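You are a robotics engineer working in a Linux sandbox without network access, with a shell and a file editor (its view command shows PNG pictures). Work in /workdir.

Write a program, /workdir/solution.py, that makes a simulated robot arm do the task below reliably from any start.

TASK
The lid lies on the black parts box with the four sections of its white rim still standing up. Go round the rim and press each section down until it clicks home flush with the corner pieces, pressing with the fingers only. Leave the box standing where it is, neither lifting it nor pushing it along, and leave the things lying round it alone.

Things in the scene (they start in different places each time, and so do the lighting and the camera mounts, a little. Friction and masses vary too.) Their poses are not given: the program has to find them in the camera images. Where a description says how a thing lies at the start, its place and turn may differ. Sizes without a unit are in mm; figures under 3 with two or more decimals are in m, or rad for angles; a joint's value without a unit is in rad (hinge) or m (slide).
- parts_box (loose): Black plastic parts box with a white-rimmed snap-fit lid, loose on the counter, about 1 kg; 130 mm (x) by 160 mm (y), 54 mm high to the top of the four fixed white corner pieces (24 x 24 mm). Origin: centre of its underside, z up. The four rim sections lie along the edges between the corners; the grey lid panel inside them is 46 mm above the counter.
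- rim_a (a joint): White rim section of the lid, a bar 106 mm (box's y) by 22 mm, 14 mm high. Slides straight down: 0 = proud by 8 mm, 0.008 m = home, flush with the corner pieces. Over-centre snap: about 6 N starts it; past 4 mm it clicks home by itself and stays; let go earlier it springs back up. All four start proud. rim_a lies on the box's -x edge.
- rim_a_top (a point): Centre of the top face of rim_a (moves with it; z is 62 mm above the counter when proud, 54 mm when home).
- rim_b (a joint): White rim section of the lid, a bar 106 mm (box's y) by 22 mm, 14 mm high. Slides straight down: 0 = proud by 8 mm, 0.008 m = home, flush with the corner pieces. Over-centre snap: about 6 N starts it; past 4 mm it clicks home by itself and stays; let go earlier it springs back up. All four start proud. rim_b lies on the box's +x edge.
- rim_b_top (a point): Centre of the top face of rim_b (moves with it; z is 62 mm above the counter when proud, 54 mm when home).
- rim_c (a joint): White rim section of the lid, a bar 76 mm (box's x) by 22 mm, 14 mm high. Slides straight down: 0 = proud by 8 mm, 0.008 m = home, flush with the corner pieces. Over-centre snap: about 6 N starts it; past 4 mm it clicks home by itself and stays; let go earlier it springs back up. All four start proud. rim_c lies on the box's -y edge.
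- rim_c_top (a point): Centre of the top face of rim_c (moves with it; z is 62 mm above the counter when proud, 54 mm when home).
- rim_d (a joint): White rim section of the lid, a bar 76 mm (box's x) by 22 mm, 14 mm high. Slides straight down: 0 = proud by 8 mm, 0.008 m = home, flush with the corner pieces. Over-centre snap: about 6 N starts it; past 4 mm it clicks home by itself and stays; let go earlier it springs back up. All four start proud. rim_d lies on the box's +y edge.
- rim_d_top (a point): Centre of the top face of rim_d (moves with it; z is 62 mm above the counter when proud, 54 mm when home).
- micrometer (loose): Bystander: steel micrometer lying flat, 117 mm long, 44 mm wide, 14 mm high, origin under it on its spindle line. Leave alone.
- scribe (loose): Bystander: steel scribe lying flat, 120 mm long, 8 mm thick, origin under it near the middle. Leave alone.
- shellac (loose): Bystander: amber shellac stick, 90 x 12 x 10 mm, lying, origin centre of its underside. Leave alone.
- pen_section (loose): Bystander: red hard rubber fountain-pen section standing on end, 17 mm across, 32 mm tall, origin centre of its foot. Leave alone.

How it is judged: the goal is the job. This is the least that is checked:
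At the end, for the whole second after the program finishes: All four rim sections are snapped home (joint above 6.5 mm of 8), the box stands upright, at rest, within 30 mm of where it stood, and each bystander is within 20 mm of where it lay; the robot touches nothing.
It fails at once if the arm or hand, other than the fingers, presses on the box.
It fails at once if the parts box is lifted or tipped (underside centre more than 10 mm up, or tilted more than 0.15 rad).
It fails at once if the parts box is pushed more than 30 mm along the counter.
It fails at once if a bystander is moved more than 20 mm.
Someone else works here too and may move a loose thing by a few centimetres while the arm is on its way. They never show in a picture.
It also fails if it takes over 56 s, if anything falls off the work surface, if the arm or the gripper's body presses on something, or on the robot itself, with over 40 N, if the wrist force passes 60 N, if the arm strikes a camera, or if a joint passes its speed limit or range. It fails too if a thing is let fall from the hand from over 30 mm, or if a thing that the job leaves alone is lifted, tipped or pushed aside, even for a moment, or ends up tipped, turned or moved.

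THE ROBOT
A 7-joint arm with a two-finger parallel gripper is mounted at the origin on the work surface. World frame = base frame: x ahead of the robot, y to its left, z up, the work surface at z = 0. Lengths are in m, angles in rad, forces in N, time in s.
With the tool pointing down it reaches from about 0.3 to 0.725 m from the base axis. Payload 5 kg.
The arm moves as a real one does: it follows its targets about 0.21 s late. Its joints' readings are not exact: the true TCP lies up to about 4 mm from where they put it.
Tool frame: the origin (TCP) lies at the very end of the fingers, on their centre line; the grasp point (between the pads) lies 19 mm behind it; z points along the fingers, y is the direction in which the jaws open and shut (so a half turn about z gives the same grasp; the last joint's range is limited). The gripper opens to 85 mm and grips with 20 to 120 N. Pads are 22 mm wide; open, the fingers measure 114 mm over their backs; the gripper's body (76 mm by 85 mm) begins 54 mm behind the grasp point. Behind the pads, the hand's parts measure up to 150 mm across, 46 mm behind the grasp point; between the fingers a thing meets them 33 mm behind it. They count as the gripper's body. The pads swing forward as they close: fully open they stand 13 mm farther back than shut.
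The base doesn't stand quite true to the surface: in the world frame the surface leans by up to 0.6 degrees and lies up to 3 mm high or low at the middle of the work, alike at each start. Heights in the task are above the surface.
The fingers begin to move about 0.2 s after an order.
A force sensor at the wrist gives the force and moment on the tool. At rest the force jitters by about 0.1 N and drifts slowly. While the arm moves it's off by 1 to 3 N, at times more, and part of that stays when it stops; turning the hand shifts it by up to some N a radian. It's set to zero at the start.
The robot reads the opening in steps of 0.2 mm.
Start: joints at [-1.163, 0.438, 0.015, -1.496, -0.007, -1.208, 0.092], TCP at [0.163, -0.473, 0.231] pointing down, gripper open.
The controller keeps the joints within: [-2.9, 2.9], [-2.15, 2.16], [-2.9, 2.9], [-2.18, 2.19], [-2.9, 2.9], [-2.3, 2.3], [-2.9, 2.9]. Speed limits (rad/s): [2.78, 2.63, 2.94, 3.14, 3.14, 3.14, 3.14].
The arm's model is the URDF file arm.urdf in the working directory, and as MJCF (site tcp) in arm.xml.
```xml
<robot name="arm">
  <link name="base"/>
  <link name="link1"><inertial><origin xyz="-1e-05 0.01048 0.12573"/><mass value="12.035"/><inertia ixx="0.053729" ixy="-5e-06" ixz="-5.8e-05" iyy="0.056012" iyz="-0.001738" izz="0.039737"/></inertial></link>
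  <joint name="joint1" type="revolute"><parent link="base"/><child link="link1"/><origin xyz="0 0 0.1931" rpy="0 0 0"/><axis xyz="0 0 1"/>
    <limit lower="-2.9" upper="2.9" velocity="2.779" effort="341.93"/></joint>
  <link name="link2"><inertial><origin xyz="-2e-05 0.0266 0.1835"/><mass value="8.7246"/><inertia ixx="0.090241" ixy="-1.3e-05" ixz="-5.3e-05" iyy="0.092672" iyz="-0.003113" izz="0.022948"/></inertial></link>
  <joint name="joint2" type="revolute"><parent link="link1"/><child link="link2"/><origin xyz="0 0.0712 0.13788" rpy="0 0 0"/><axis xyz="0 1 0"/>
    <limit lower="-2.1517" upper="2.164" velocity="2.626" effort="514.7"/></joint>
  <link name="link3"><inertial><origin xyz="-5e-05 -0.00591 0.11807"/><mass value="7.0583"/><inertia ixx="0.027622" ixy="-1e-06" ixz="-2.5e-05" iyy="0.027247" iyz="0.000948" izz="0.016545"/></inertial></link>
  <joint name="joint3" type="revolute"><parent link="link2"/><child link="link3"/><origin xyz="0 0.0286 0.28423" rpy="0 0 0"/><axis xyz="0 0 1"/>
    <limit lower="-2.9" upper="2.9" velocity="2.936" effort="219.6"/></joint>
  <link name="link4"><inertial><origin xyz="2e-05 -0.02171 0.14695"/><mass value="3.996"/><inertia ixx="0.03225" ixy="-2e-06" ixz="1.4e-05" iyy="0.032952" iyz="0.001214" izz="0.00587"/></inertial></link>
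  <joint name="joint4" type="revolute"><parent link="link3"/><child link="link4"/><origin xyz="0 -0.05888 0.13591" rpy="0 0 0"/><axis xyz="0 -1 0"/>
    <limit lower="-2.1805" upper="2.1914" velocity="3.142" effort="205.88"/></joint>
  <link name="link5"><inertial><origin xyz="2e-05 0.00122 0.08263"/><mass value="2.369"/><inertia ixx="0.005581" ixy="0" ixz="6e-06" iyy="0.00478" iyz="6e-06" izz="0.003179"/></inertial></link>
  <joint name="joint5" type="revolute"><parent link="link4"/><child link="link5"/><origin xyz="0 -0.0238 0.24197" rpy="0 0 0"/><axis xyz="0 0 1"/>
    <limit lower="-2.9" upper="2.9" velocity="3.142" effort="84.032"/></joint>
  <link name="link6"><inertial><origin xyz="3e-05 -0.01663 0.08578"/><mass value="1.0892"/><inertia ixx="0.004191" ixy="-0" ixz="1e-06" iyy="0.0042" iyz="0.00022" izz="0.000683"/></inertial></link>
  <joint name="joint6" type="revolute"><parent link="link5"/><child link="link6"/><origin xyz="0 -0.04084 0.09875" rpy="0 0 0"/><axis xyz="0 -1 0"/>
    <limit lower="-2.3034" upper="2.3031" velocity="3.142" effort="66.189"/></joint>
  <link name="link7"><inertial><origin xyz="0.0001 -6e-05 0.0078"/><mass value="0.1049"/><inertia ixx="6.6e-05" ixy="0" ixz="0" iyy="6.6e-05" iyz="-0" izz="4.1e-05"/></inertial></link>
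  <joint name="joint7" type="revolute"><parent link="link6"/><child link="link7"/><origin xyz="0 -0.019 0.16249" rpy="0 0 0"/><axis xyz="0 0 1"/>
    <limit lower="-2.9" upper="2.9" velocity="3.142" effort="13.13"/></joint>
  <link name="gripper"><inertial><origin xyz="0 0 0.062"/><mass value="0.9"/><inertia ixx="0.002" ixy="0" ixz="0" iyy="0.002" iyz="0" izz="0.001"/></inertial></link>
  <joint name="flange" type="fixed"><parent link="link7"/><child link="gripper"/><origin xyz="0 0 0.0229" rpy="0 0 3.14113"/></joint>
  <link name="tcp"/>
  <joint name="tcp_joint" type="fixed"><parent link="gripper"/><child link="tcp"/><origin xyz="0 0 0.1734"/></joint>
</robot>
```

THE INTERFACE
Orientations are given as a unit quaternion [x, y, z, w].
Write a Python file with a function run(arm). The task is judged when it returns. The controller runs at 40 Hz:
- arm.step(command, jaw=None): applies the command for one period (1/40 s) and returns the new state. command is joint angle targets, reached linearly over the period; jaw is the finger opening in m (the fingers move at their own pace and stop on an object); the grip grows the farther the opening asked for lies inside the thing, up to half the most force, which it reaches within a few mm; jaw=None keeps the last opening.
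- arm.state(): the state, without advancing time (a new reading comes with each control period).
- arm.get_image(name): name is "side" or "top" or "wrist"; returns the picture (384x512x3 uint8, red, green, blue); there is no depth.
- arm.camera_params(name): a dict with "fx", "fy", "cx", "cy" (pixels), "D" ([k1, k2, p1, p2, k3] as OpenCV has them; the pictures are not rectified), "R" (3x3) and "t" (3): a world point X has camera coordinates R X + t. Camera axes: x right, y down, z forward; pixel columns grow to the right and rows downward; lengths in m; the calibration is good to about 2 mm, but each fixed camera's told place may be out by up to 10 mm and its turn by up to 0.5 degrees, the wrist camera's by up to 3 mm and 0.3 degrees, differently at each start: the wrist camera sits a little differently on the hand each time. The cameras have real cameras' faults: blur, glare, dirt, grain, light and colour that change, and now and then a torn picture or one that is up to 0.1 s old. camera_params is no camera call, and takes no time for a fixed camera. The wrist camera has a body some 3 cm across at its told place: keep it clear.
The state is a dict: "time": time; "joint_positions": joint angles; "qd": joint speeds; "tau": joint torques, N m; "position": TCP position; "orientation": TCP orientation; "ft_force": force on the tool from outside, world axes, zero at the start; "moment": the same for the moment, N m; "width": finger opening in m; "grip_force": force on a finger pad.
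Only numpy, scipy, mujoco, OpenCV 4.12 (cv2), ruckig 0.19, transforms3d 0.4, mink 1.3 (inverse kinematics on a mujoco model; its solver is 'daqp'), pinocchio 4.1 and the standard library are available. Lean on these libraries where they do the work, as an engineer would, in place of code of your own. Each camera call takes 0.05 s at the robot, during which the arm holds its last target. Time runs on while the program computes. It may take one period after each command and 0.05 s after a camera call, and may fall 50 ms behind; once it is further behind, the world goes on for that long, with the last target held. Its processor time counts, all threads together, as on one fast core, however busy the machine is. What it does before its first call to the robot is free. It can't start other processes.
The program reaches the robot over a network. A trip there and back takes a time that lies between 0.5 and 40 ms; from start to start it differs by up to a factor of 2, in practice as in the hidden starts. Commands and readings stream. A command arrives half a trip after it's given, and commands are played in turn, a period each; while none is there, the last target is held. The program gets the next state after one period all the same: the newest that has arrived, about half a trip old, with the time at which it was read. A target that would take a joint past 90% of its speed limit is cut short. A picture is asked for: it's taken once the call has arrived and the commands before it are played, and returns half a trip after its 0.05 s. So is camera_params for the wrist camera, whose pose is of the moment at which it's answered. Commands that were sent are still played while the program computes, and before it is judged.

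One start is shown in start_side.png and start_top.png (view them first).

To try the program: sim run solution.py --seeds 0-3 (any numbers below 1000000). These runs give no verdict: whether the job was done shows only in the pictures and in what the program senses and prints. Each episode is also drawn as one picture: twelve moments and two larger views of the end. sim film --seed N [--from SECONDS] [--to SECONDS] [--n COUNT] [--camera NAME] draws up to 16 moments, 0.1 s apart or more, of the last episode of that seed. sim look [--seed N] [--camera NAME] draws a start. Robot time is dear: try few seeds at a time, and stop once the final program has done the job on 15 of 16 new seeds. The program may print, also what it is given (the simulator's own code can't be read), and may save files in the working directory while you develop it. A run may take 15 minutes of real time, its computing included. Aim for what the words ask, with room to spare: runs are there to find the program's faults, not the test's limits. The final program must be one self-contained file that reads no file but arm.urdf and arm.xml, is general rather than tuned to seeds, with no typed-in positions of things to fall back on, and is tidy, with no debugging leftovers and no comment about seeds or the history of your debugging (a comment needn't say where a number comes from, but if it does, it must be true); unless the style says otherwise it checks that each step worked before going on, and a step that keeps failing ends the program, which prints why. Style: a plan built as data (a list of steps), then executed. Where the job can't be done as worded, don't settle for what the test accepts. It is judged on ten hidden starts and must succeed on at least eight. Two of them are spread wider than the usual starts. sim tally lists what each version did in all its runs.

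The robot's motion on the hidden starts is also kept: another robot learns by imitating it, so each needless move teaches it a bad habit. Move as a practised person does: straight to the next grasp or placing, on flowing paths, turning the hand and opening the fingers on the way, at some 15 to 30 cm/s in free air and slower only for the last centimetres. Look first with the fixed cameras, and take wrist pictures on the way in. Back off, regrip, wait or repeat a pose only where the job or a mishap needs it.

View /workdir/start_side.png

View /workdir/start_top.png

```bash
cd /workdir; ls -la; cat arm.xml; sim --help; nproc
```

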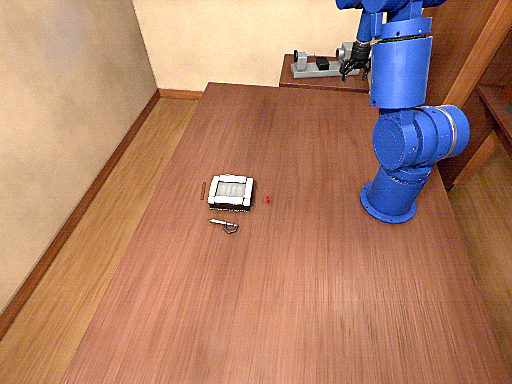

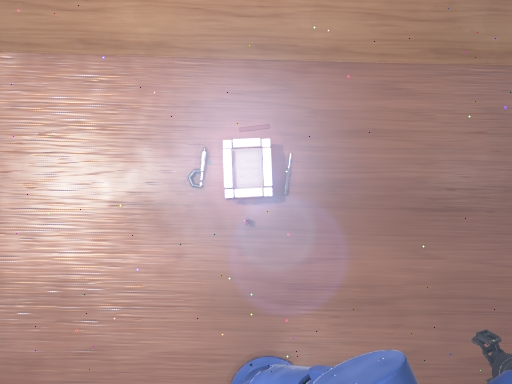

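```text
total 636
drwxr-xr-x  3 agent agent   4096 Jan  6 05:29 .
drwxr-xr-x 23 root  root    4096 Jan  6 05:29 ..
-rw-r--r--  1 agent agent   3484 Jan  1  1970 arm.urdf
-rw-r--r--  1 agent agent   2420 Jan  1  1970 arm.xml
drwxr-xr-x  2 agent agent   4096 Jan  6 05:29 pics
-rw-r--r--  1 agent agent 427958 Jan  1  1970 start_side.png
-rw-r--r--  1 agent agent 197240 Jan  1  1970 start_top.png
<mujoco model="arm">
  <compiler angle="radian" eulerseq="XYZ"/>
  <worldbody>
    <body name="link1" pos="0 0 0.1931" euler="0 0 0">
      <joint name="joint1" axis="0 0 1" range="-2.9 2.9" armature="19.1"/>
      <inertial pos="-1e-05 0.01048 0.12573" mass="12.035" fullinertia="0.053729 0.056012 0.039737 -5e-06 -5.8e-05 -0.001738"/>
      <body name="link2" pos="0 0.0712 0.13788" euler="0 0 0">
        <joint name="joint2" axis="0 1 0" range="-2.1517 2.164" armature="32.9"/>
        <inertial pos="-2e-05 0.0266 0.1835" mass="8.7246" fullinertia="0.090241 0.092672 0.022948 -1.3e-05 -5.3e-05 -0.003113"/>
        <body name="link3" pos="0 0.0286 0.28423" euler="0 0 0">
          <joint name="joint3" axis="0 0 1" range="-2.9 2.9" armature="10.7"/>
          <inertial pos="-5e-05 -0.00591 0.11807" mass="7.0583" fullinertia="0.027622 0.027247 0.016545 -1e-06 -2.5e-05 0.000948"/>
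          <body name="link4" pos="0 -0.05888 0.13591" euler="0 0 0">
            <joint name="joint4" axis="0 -1 0" range="-2.1805 2.1914" armature="6.31"/>
            <inertial pos="2e-05 -0.02171 0.14695" mass="3.996" fullinertia="0.03225 0.032952 0.00587 -2e-06 1.4e-05 0.001214"/>
            <body name="link5" pos="0 -0.0238 0.24197" euler="0 0 0">
              <joint name="joint5" axis="0 0 1" range="-2.9 2.9" armature="0.652"/>
              <inertial pos="2e-05 0.00122 0.08263" mass="2.369" fullinertia="0.005581 0.00478 0.003179 0 6e-06 6e-06"/>
              <body name="link6" pos="0 -0.04084 0.09875" euler="0 0 0">
                <joint name="joint6" axis="0 -1 0" range="-2.3034 2.3031" armature="0.427"/>
                <inertial pos="3e-05 -0.01663 0.08578" mass="1.0892" fullinertia="0.004191 0.0042 0.000683 -0 1e-06 0.00022"/>
                <body name="link7" pos="0 -0.019 0.16249" euler="0 0 0">
                  <joint name="joint7" axis="0 0 1" range="-2.9 2.9" armature="0.0923"/>
                  <inertial pos="0.0001 -6e-05 0.0078" mass="0.1049" fullinertia="6.6e-05 6.6e-05 4.1e-05 0 0 -0"/>
                  <body name="gripper" pos="0 0 0.0229" euler="0 0 3.14113">
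                    <inertial pos="0 0 0.062" mass="0.9" diaginertia="0.002 0.002 0.001"/>
                    <site name="tcp" pos="0 0 0.1734"/>
                  </body>
                </body>
              </body>
            </body>
          </body>
        </body>
      </body>
    </body>
  </worldbody>
</mujoco>usage: sim [-h] {run,look,film,tally} ...

positional arguments:
  {run,look,film,tally}

options:
  -h, --help            show this help message and exit
4
```

```bash
cd /workdir; sim run --help; sim look --help; mkdir -p data; cat > probe.py <<'E'
import numpy as np, pickle, time, os
def run(arm):
    s=arm.state(); d={'s':s}
    for n in ('top','side','wrist'):
        d[n]=[arm.get_image(n) for _ in range(2)]; d[n+'_p']=arm.camera_params(n)
    k=len(os.listdir('data'))
    pickle.dump(d,open(f'data/p{k}_{int(time.time()*1000)%100000}.pkl','wb'))
    np.set_printoptions(precision=4,suppress=True)
    print(s)
    for n in ('top','side','wrist'):
        p=d[n+'_p'];R=np.array(p['R']);print(n,p,-R.T@np.array(p['t']))
E
sim run probe.py --seeds 0-1; ls data pics
```

```text
usage: sim run [-h] [--seeds SEEDS] [--film] program

positional arguments:
  program

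options:
  -h, --help     show this help message and exit
  --seeds SEEDS
  --film
usage: sim look [-h] [--seed SEED] [--camera CAMERA]

options:
  -h, --help       show this help message and exit
  --seed SEED
  --camera CAMERA
seed 0: ran (1.7 s)
  peaks (forces smoothed over 0.04 s; joint_speed as a share of its limit): {'wrist_N': 0.01, 'joint_speed': 0.0}
  printed:
    {'time': 0.0, 'joint_positions': array([-1.1627,  0.4381,  0.0151, -1.4968, -0.0067, -1.208 ,  0.0917]), 'qd': array([-0.0007, -0.0004, -0.0007, -0.0001,  0.0004,  0.0007, -0.0001]), 'tau': array([  0.2886, -71.1912,  -3.3779,  18.8534,  -1.0912,  -0.0319,
             0.0182]), 'position': array([ 0.1633, -0.4722,  0.2308]), 'orientation': array([ 0.8145, -0.5802, -0.0005, -0.0004]), 'ft_force': array([0., 0., 0.]), 'moment': array([-0.0014, -0.0009, -0.0021]), 'grip_force': 0.0, 'width': 0.085405}
    top {'fx': 480.72, 'fy': 480.72, 'cx': 265.18, 'cy': 201.26, 'D': array([0.0297, 0.    , 0.    , 0.    , 0.    ]), 'R': array([[-0.0102, -0.9999,  0.0088],
           [-0.9956,  0.0093, -0.0931],
           [ 0.093 , -0.0097, -0.9956]]), 't': array([0.0341, 0.5299, 1.3005])} [0.407  0.0418 1.3438]
    side {'fx': 292.944, 'fy': 292.98400000000004, 'cx': 257.092, 'cy': 187.996, 'D': array([-0.033 ,  0.0374,  0.0003, -0.0001, -0.013 ]), 'R': array([[-0.9859, -0.1661,  0.019 ],
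           [-0.1359,  0.7299, -0.6699],
           [ 0.0974, -0.663 , -0.7422]]), 't': array([0.5208, 0.0873, 1.1546])} [0.4128 0.7884 0.9056]
    wrist {'fx': 187.1035255354201, 'fy': 186.75558484349256, 'cx': 264.0593410214168, 'cy': 196.04853377265238, 'D': array([0., 0., 0., 0., 0.]), 'R': array([[-0.9455, -0.3255,  0.0004],
           [-0.3143,  0.9132,  0.2594],
           [-0.0848,  0.2452, -0.9658]]), 't': array([-0.0041,  0.4493,  0.5058])} [ 0.1802 -0.5356  0.372 ]
seed 1: ran (1.68 s)
  peaks (forces smoothed over 0.04 s; joint_speed as a share of its limit): {'wrist_N': 0.01, 'joint_speed': 0.0}
  printed:
    {'time': 0.0, 'joint_positions': array([-1.1627,  0.4381,  0.0151, -1.4968, -0.0067, -1.208 ,  0.0917]), 'qd': array([-0.0006, -0.0001,  0.0006,  0.0004,  0.0005,  0.0002,  0.0001]), 'tau': array([  0.2913, -71.1714,  -3.3684,  18.8769,  -1.0736,  -0.0243,
             0.0179]), 'position': array([ 0.1633, -0.4722,  0.2308]), 'orientation': array([ 0.8145, -0.5802, -0.0005, -0.0004]), 'ft_force': array([0., 0., 0.]), 'moment': array([ 0.0021, -0.0047,  0.0014]), 'grip_force': 0.0, 'width': 0.085405}
    top {'fx': 480.72, 'fy': 480.72, 'cx': 265.18, 'cy': 201.26, 'D': array([0.0297, 0.    , 0.    , 0.    , 0.    ]), 'R': array([[-0.02  , -0.9998,  0.0016],
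           [-0.9946,  0.0197, -0.1018],
           [ 0.1018, -0.0036, -0.9948]]), 't': array([0.0595, 0.52  , 1.3156])} [0.3845 0.054  1.3616]
    side {'fx': 292.944, 'fy': 292.98400000000004, 'cx': 257.092, 'cy': 187.996, 'D': array([-0.033 ,  0.0374,  0.0003, -0.0001, -0.013 ]), 'R': array([[-0.9916, -0.1288, -0.0106],
           [-0.089 ,  0.7396, -0.6671],
           [ 0.0938, -0.6606, -0.7449]]), 't': array([0.5222, 0.0572, 1.1769])} [0.4125 0.8024 0.9204]
    wrist {'fx': 187.1035255354201, 'fy': 186.75558484349256, 'cx': 264.0593410214168, 'cy': 196.04853377265238, 'D': array([0., 0., 0., 0., 0.]), 'R': array([[-0.9455, -0.3255,  0.0004],
           [-0.3143,  0.9132,  0.2594],
           [-0.0848,  0.2452, -0.9658]]), 't': array([-0.0041,  0.4493,  0.5058])} [ 0.1802 -0.5356  0.372 ]
2 run
data:
p0_72796.pkl
p1_73088.pkl

pics:
```

```bash
cd /workdir; sim run probe.py --seeds 2-11 >/dev/null; ls data pics; cat > mont.py <<'E'
import pickle,glob,cv2,numpy as np
fs=sorted(glob.glob('data/p*.pkl'),key=lambda f:int(f.split('/p')[1].split('_')[0]))
D=[pickle.load(open(f,'rb')) for f in fs]
for n in ('top','side'):
    ims=[d[n][0] for d in D]
    cv2.imwrite(n+'.png',np.vstack([np.hstack(ims[i:i+4]) for i in range(0,12,4)])[...,::-1])
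cv2.imwrite('wrist.png',np.hstack([d['wrist'][0] for d in D[:3]])[...,::-1])
E
python3 mont.py; sim look --seed 3
```

View /workdir/top.png

View /workdir/side.png

View /workdir/wrist.png

```text
data:
p0_72796.pkl
p10_94856.pkl
p11_94949.pkl
p1_73088.pkl
p2_86691.pkl
p3_86717.pkl
p4_86721.pkl
p5_86841.pkl
p6_91139.pkl
p7_91168.pkl
p8_91278.pkl
p9_91429.pkl

pics:
picture: /workdir/pics/look_1.png
```

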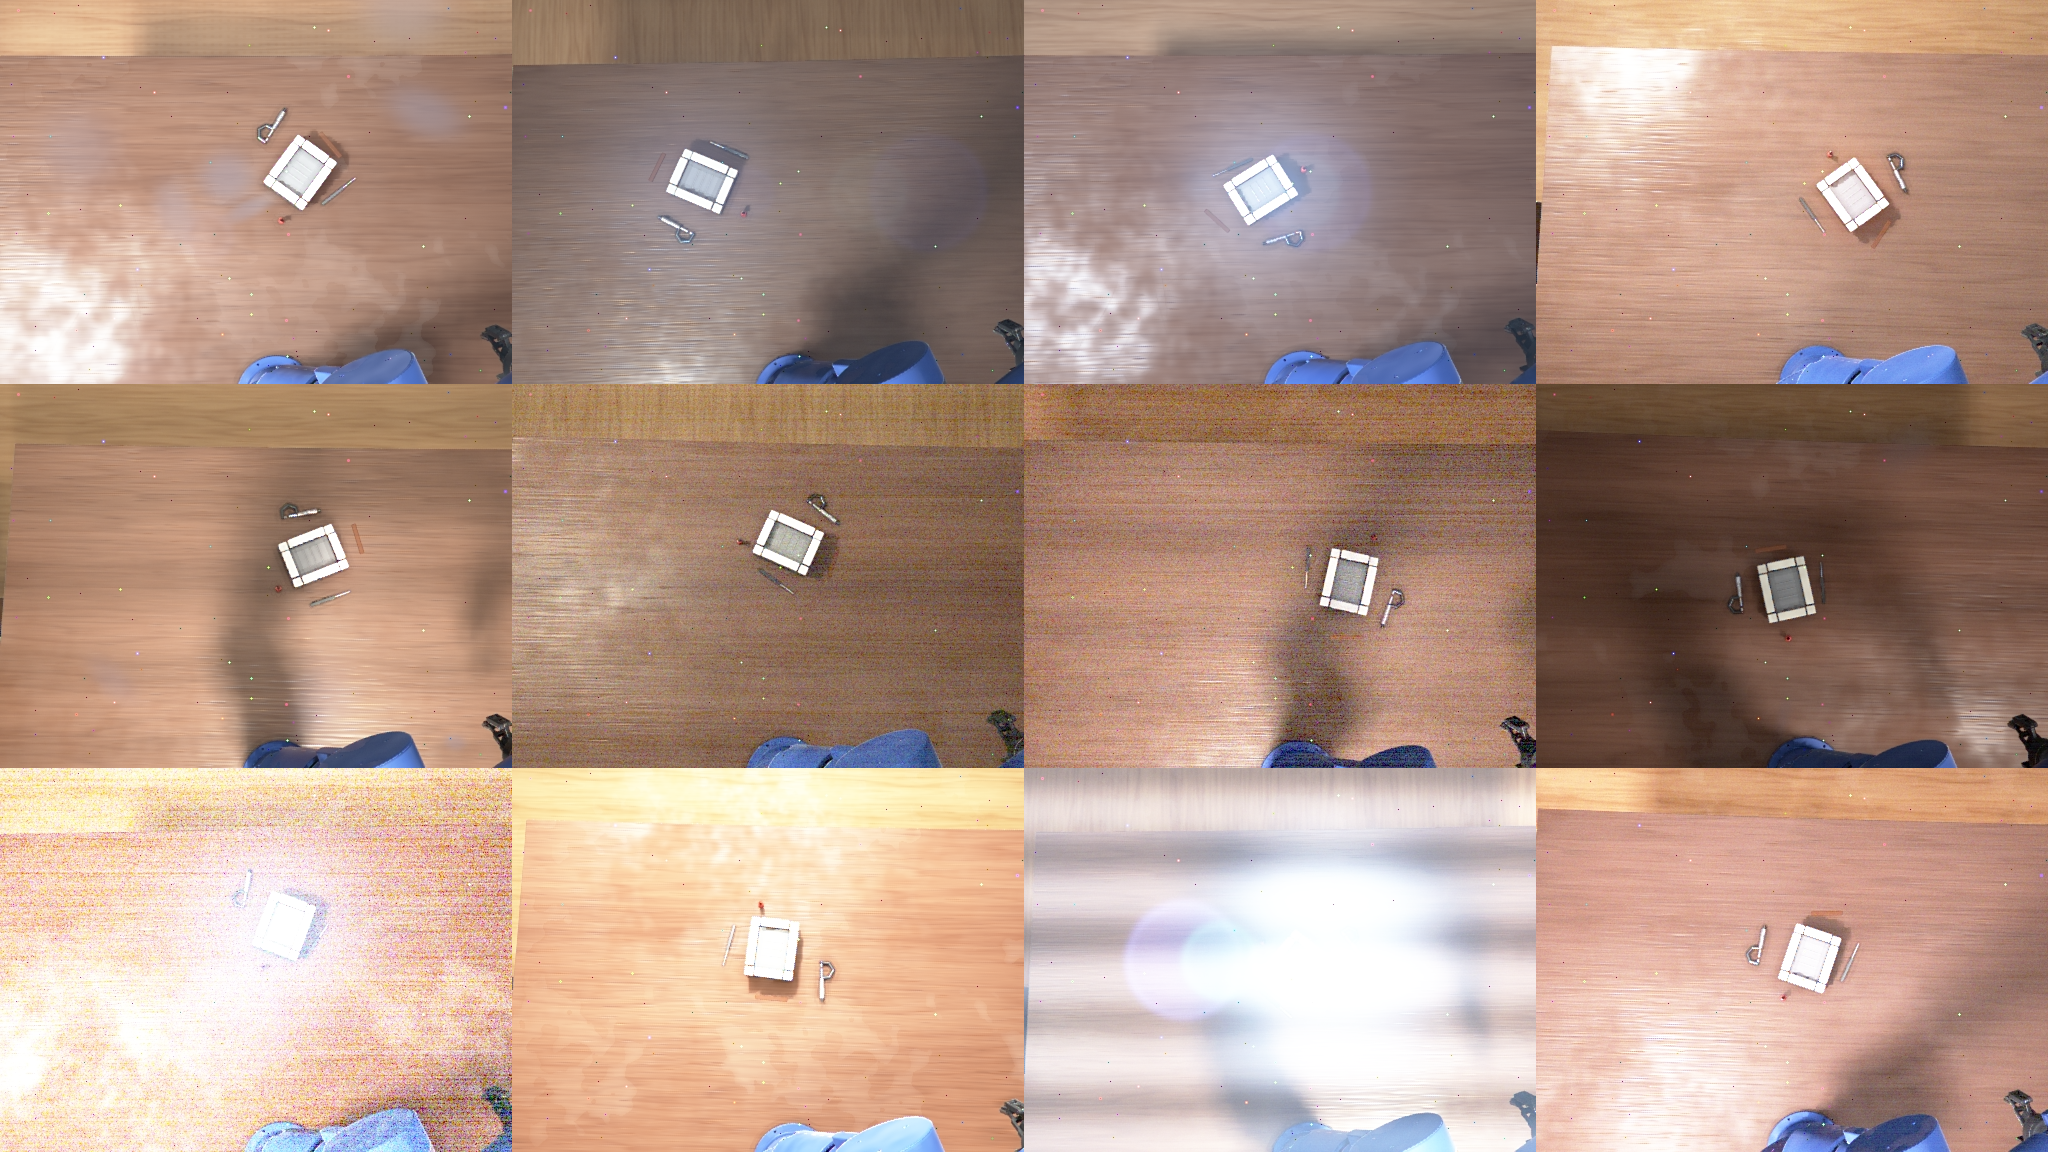

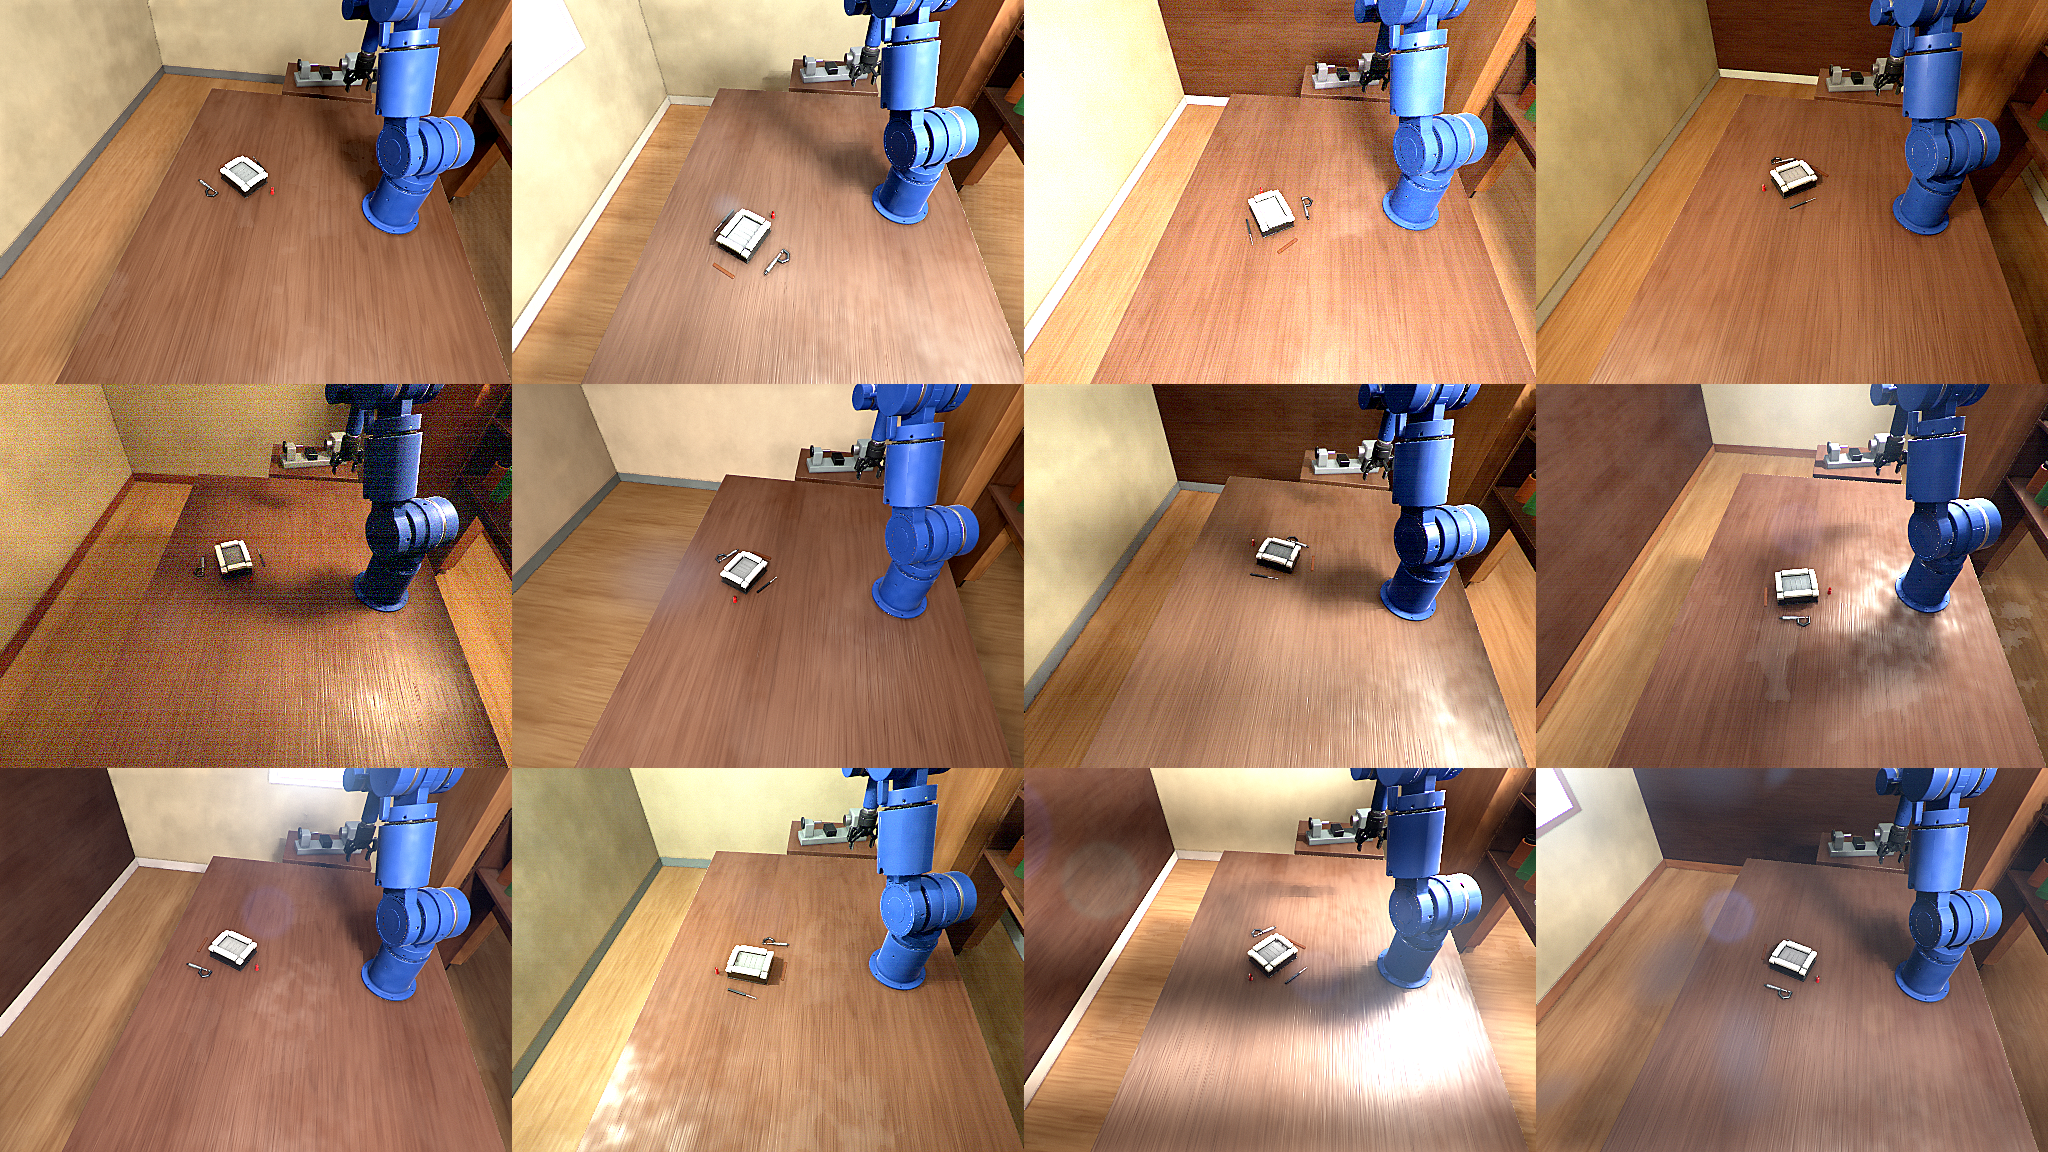

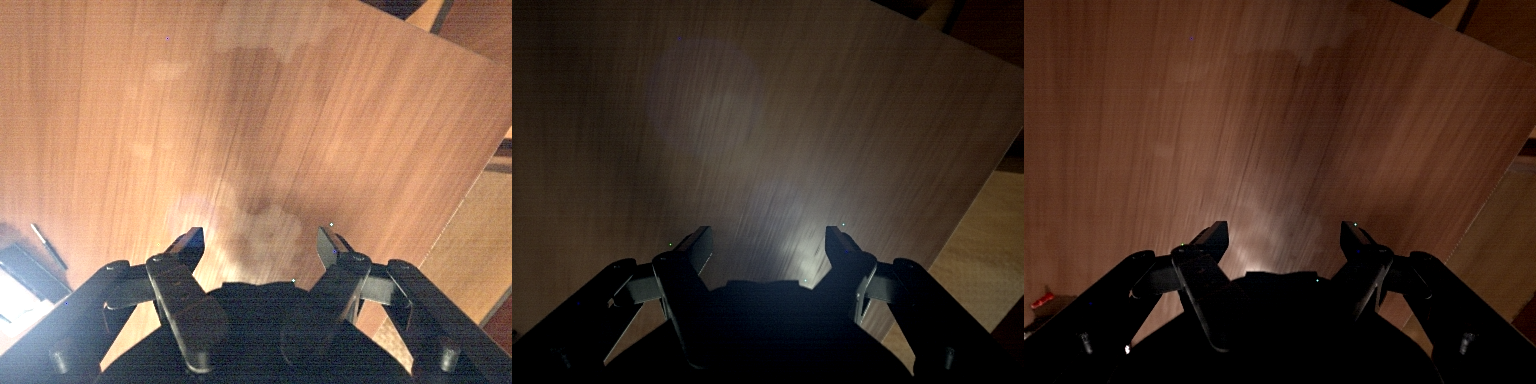

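```bash
cd /workdir; cat > rect.py <<'E'
import pickle,glob,cv2,numpy as np
fs=sorted(glob.glob('data/p*.pkl'),key=lambda f:int(f.split('/p')[1].split('_')[0]))
D=[pickle.load(open(f,'rb')) for f in fs]
def rect(im,p,z=.062):
    xs,ys=np.meshgrid(np.arange(.33,.73,.001),np.arange(-.25,.25,.001),indexing='ij')
    P=np.stack([xs,ys,xs*0+z],-1).reshape(-1,3)
    K=np.array([[p['fx'],0,p['cx']],[0,p['fy'],p['cy']],[0,0,1]])
    uv=cv2.projectPoints(P,cv2.Rodrigues(p['R'])[0],p['t'],K,p['D'])[0].reshape(*xs.shape,2).astype('f4')
    return cv2.remap(im,uv,None,cv2.INTER_CUBIC)
rows=[np.hstack([rect(D[i][n][0],D[i][n+'_p']) for i in ids]) for ids in ((0,1,2,4),(7,8,9,10)) for n in ('top','side')]
cv2.imwrite('r.png',np.vstack(rows)[...,::-1])
E
python3 rect.py
```

View /workdir/r.png

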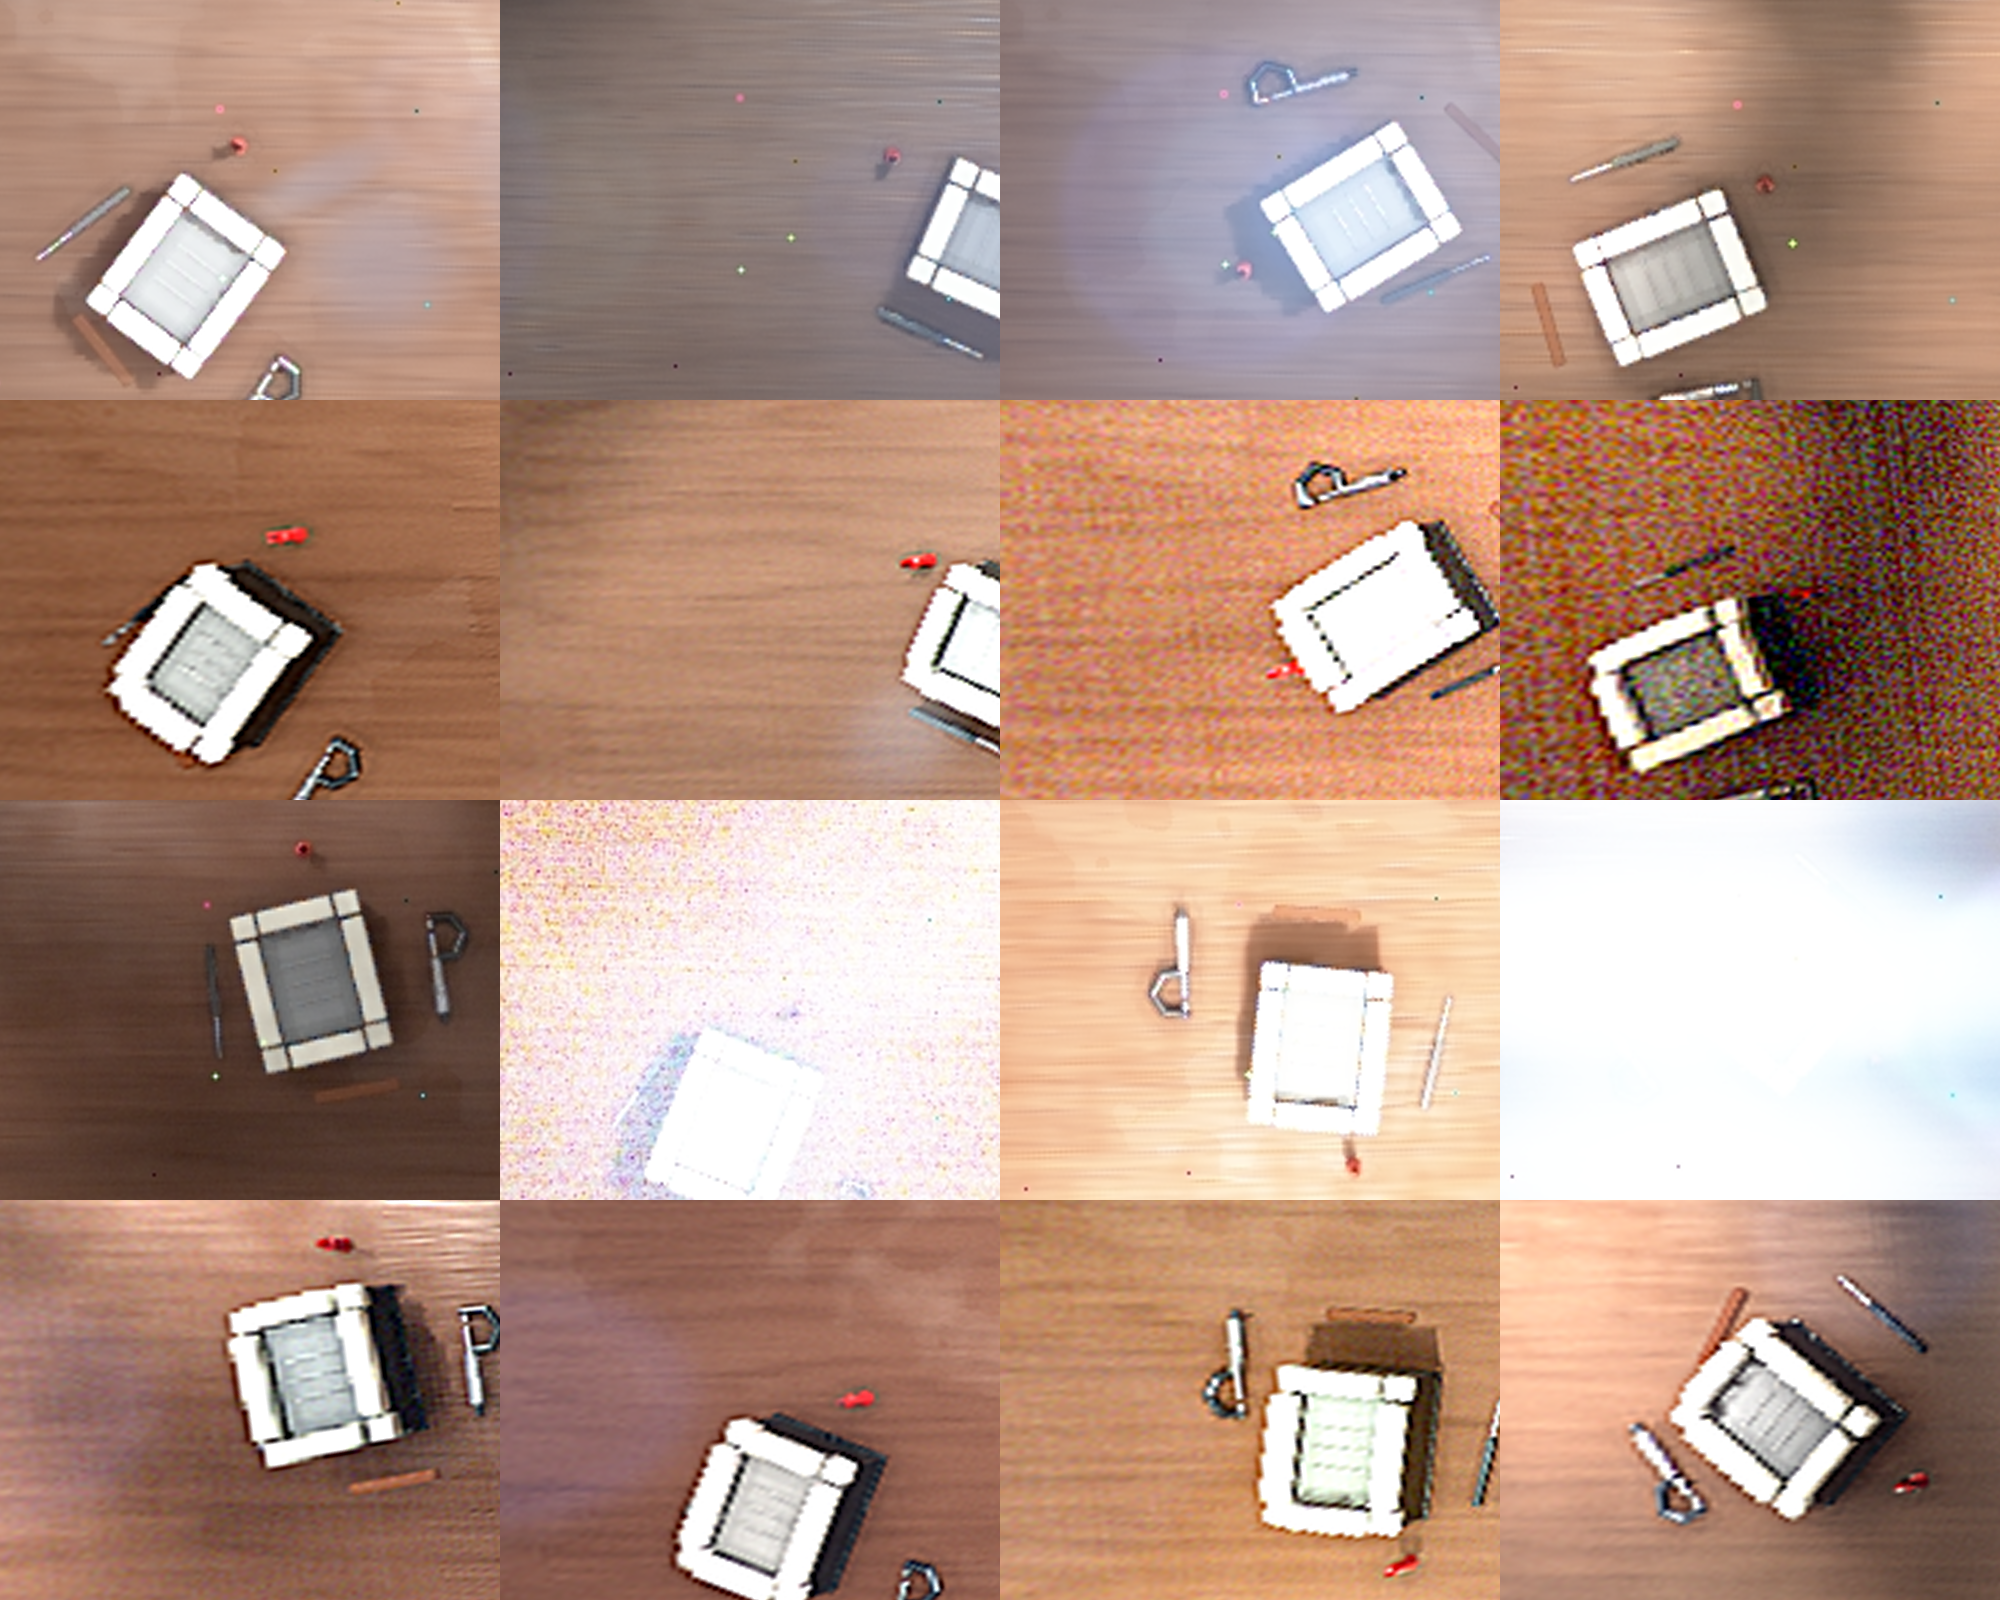

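```bash
cd /workdir; cat > vis.py <<'E'
import cv2, numpy as np
cv2.setNumThreads(1)
HALF=np.array([.065,.080]); RIM_W=.022
def rot2(a):
    c,s=np.cos(a),np.sin(a); return np.array([[c,-s],[s,c]])
def project(cam,P):
    c=P@cam['R'].T+cam['t']; z=np.maximum(c[...,2],1e-3)
    x,y=c[...,0]/z,c[...,1]/z; r2=x*x+y*y
    k1,k2,p1,p2,k3=cam['D']; f=1+r2*(k1+r2*(k2+r2*k3))
    u=x*f+2*p1*x*y+p2*(r2+2*x*x); v=y*f+p1*(r2+2*y*y)+2*p2*x*y
    return np.stack([cam['fx']*u+cam['cx'],cam['fy']*v+cam['cy']],-1)
def whiteness(im):
    return cv2.medianBlur(im,3).astype('f4')@np.float32([0,.35,.65])
def search(im,cam,centre,reach,yaws,cell,z=.058):
    n=int((reach+.11)/cell); g=np.arange(-n,n+1)*cell
    P=np.stack([*np.meshgrid(centre[0]+g,centre[1]+g),np.full((len(g),)*2,z)],-1)
    flat=cv2.remap(whiteness(im),project(cam,P).astype('f4'),None,cv2.INTER_LINEAR,borderMode=cv2.BORDER_REPLICATE)
    flat=cv2.GaussianBlur(flat,(0,0),1.0)
    hx,hy=np.round(HALF/cell).astype(int); w=round(RIM_W/cell); m=max(hx,hy); N=2*n+1
    best=(-1,)
    def at(a,dx,dy): return a[m+dy:N-m+dy,m+dx:N-m+dx]
    for yaw in yaws:
        R=rot2(yaw); M=np.c_[R,n-R@[n,n]]
        a=cv2.warpAffine(flat,M,(N,N),flags=cv2.INTER_LINEAR|cv2.WARP_INVERSE_MAP,borderMode=cv2.BORDER_REPLICATE)
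        gx=cv2.Sobel(a,-1,1,0,scale=1/8);gy=cv2.Sobel(a,-1,0,1,scale=1/8)
        mag=cv2.magnitude(gx,gy)+4
        gx/=mag;gy/=mag
        ox,oy=cv2.blur(gx,(1,2*hy+1)),cv2.blur(gy,(2*hx+1,1))
        ix,iy=cv2.blur(gx,(1,2*(hy-w)+1)),cv2.blur(gy,(2*(hx-w)+1,1))
        s=(at(ox,-hx,0)-at(ox,hx,0)+at(oy,0,-hy)-at(oy,0,hy))/6+(at(ix,hx-w,0)-at(ix,w-hx,0)+at(iy,0,hy-w)-at(iy,0,w-hy))/12
        _,v,_,loc=cv2.minMaxLoc(s)
        if v>best[0]: best=(v,*(centre+R@(np.array(loc)+m-n)*cell),yaw)
    return np.array(best)
if __name__=='__main__':
    import pickle,glob,time
    np.set_printoptions(precision=3,suppress=True)
    for f in sorted(glob.glob('data/p*.pkl'),key=lambda f:int(f.split('/p')[1].split('_')[0])):
        d=pickle.load(open(f,'rb'));t=time.time()
        print([search(d[n][0],d[n+'_p'],np.array([.52,0]),.4,np.radians(np.arange(0,180,5)),.004) for n in('top','side')],round(time.time()-t,3))
E
OMP_NUM_THREADS=1 python3 vis.py
```

```text
[array([ 0.822,  0.606, -0.065,  0.96 ]), array([ 0.832,  0.595, -0.053,  0.96 ])] 0.082
[array([0.838, 0.581, 0.254, 2.705]), array([0.746, 0.585, 0.243, 2.705])] 0.071
[array([0.736, 0.547, 0.113, 0.524]), array([0.584, 0.545, 0.116, 0.524])] 0.068
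[array([ 0.806,  0.53 , -0.091,  2.182]), array([ 0.836,  0.533, -0.083,  2.269])] 0.07
[array([ 0.862,  0.61 , -0.082,  0.349]), array([ 0.849,  0.616, -0.074,  0.436])] 0.067
[array([0.871, 0.654, 0.004, 2.705]), array([0.844, 0.655, 0.019, 2.793])] 0.071
[array([ 0.86 ,  0.54 , -0.138,  1.396]), array([ 0.82 ,  0.543, -0.13 ,  1.309])] 0.069
[array([0.854, 0.512, 0.06 , 1.833]), array([0.831, 0.506, 0.054, 1.833])] 0.067
[array([ 0.302,  0.659, -0.016,  1.222]), array([0.833, 0.645, 0.005, 1.222])] 0.068
[array([0.629, 0.578, 0.071, 1.484]), array([0.768, 0.583, 0.079, 1.484])] 0.069
[array([ 0.208,  0.152, -0.104,  0.   ]), array([0.835, 0.55 , 0.017, 2.443])] 0.067
[array([0.714, 0.534, 0.005, 1.309]), array([0.841, 0.532, 0.021, 1.222])] 0.069
```

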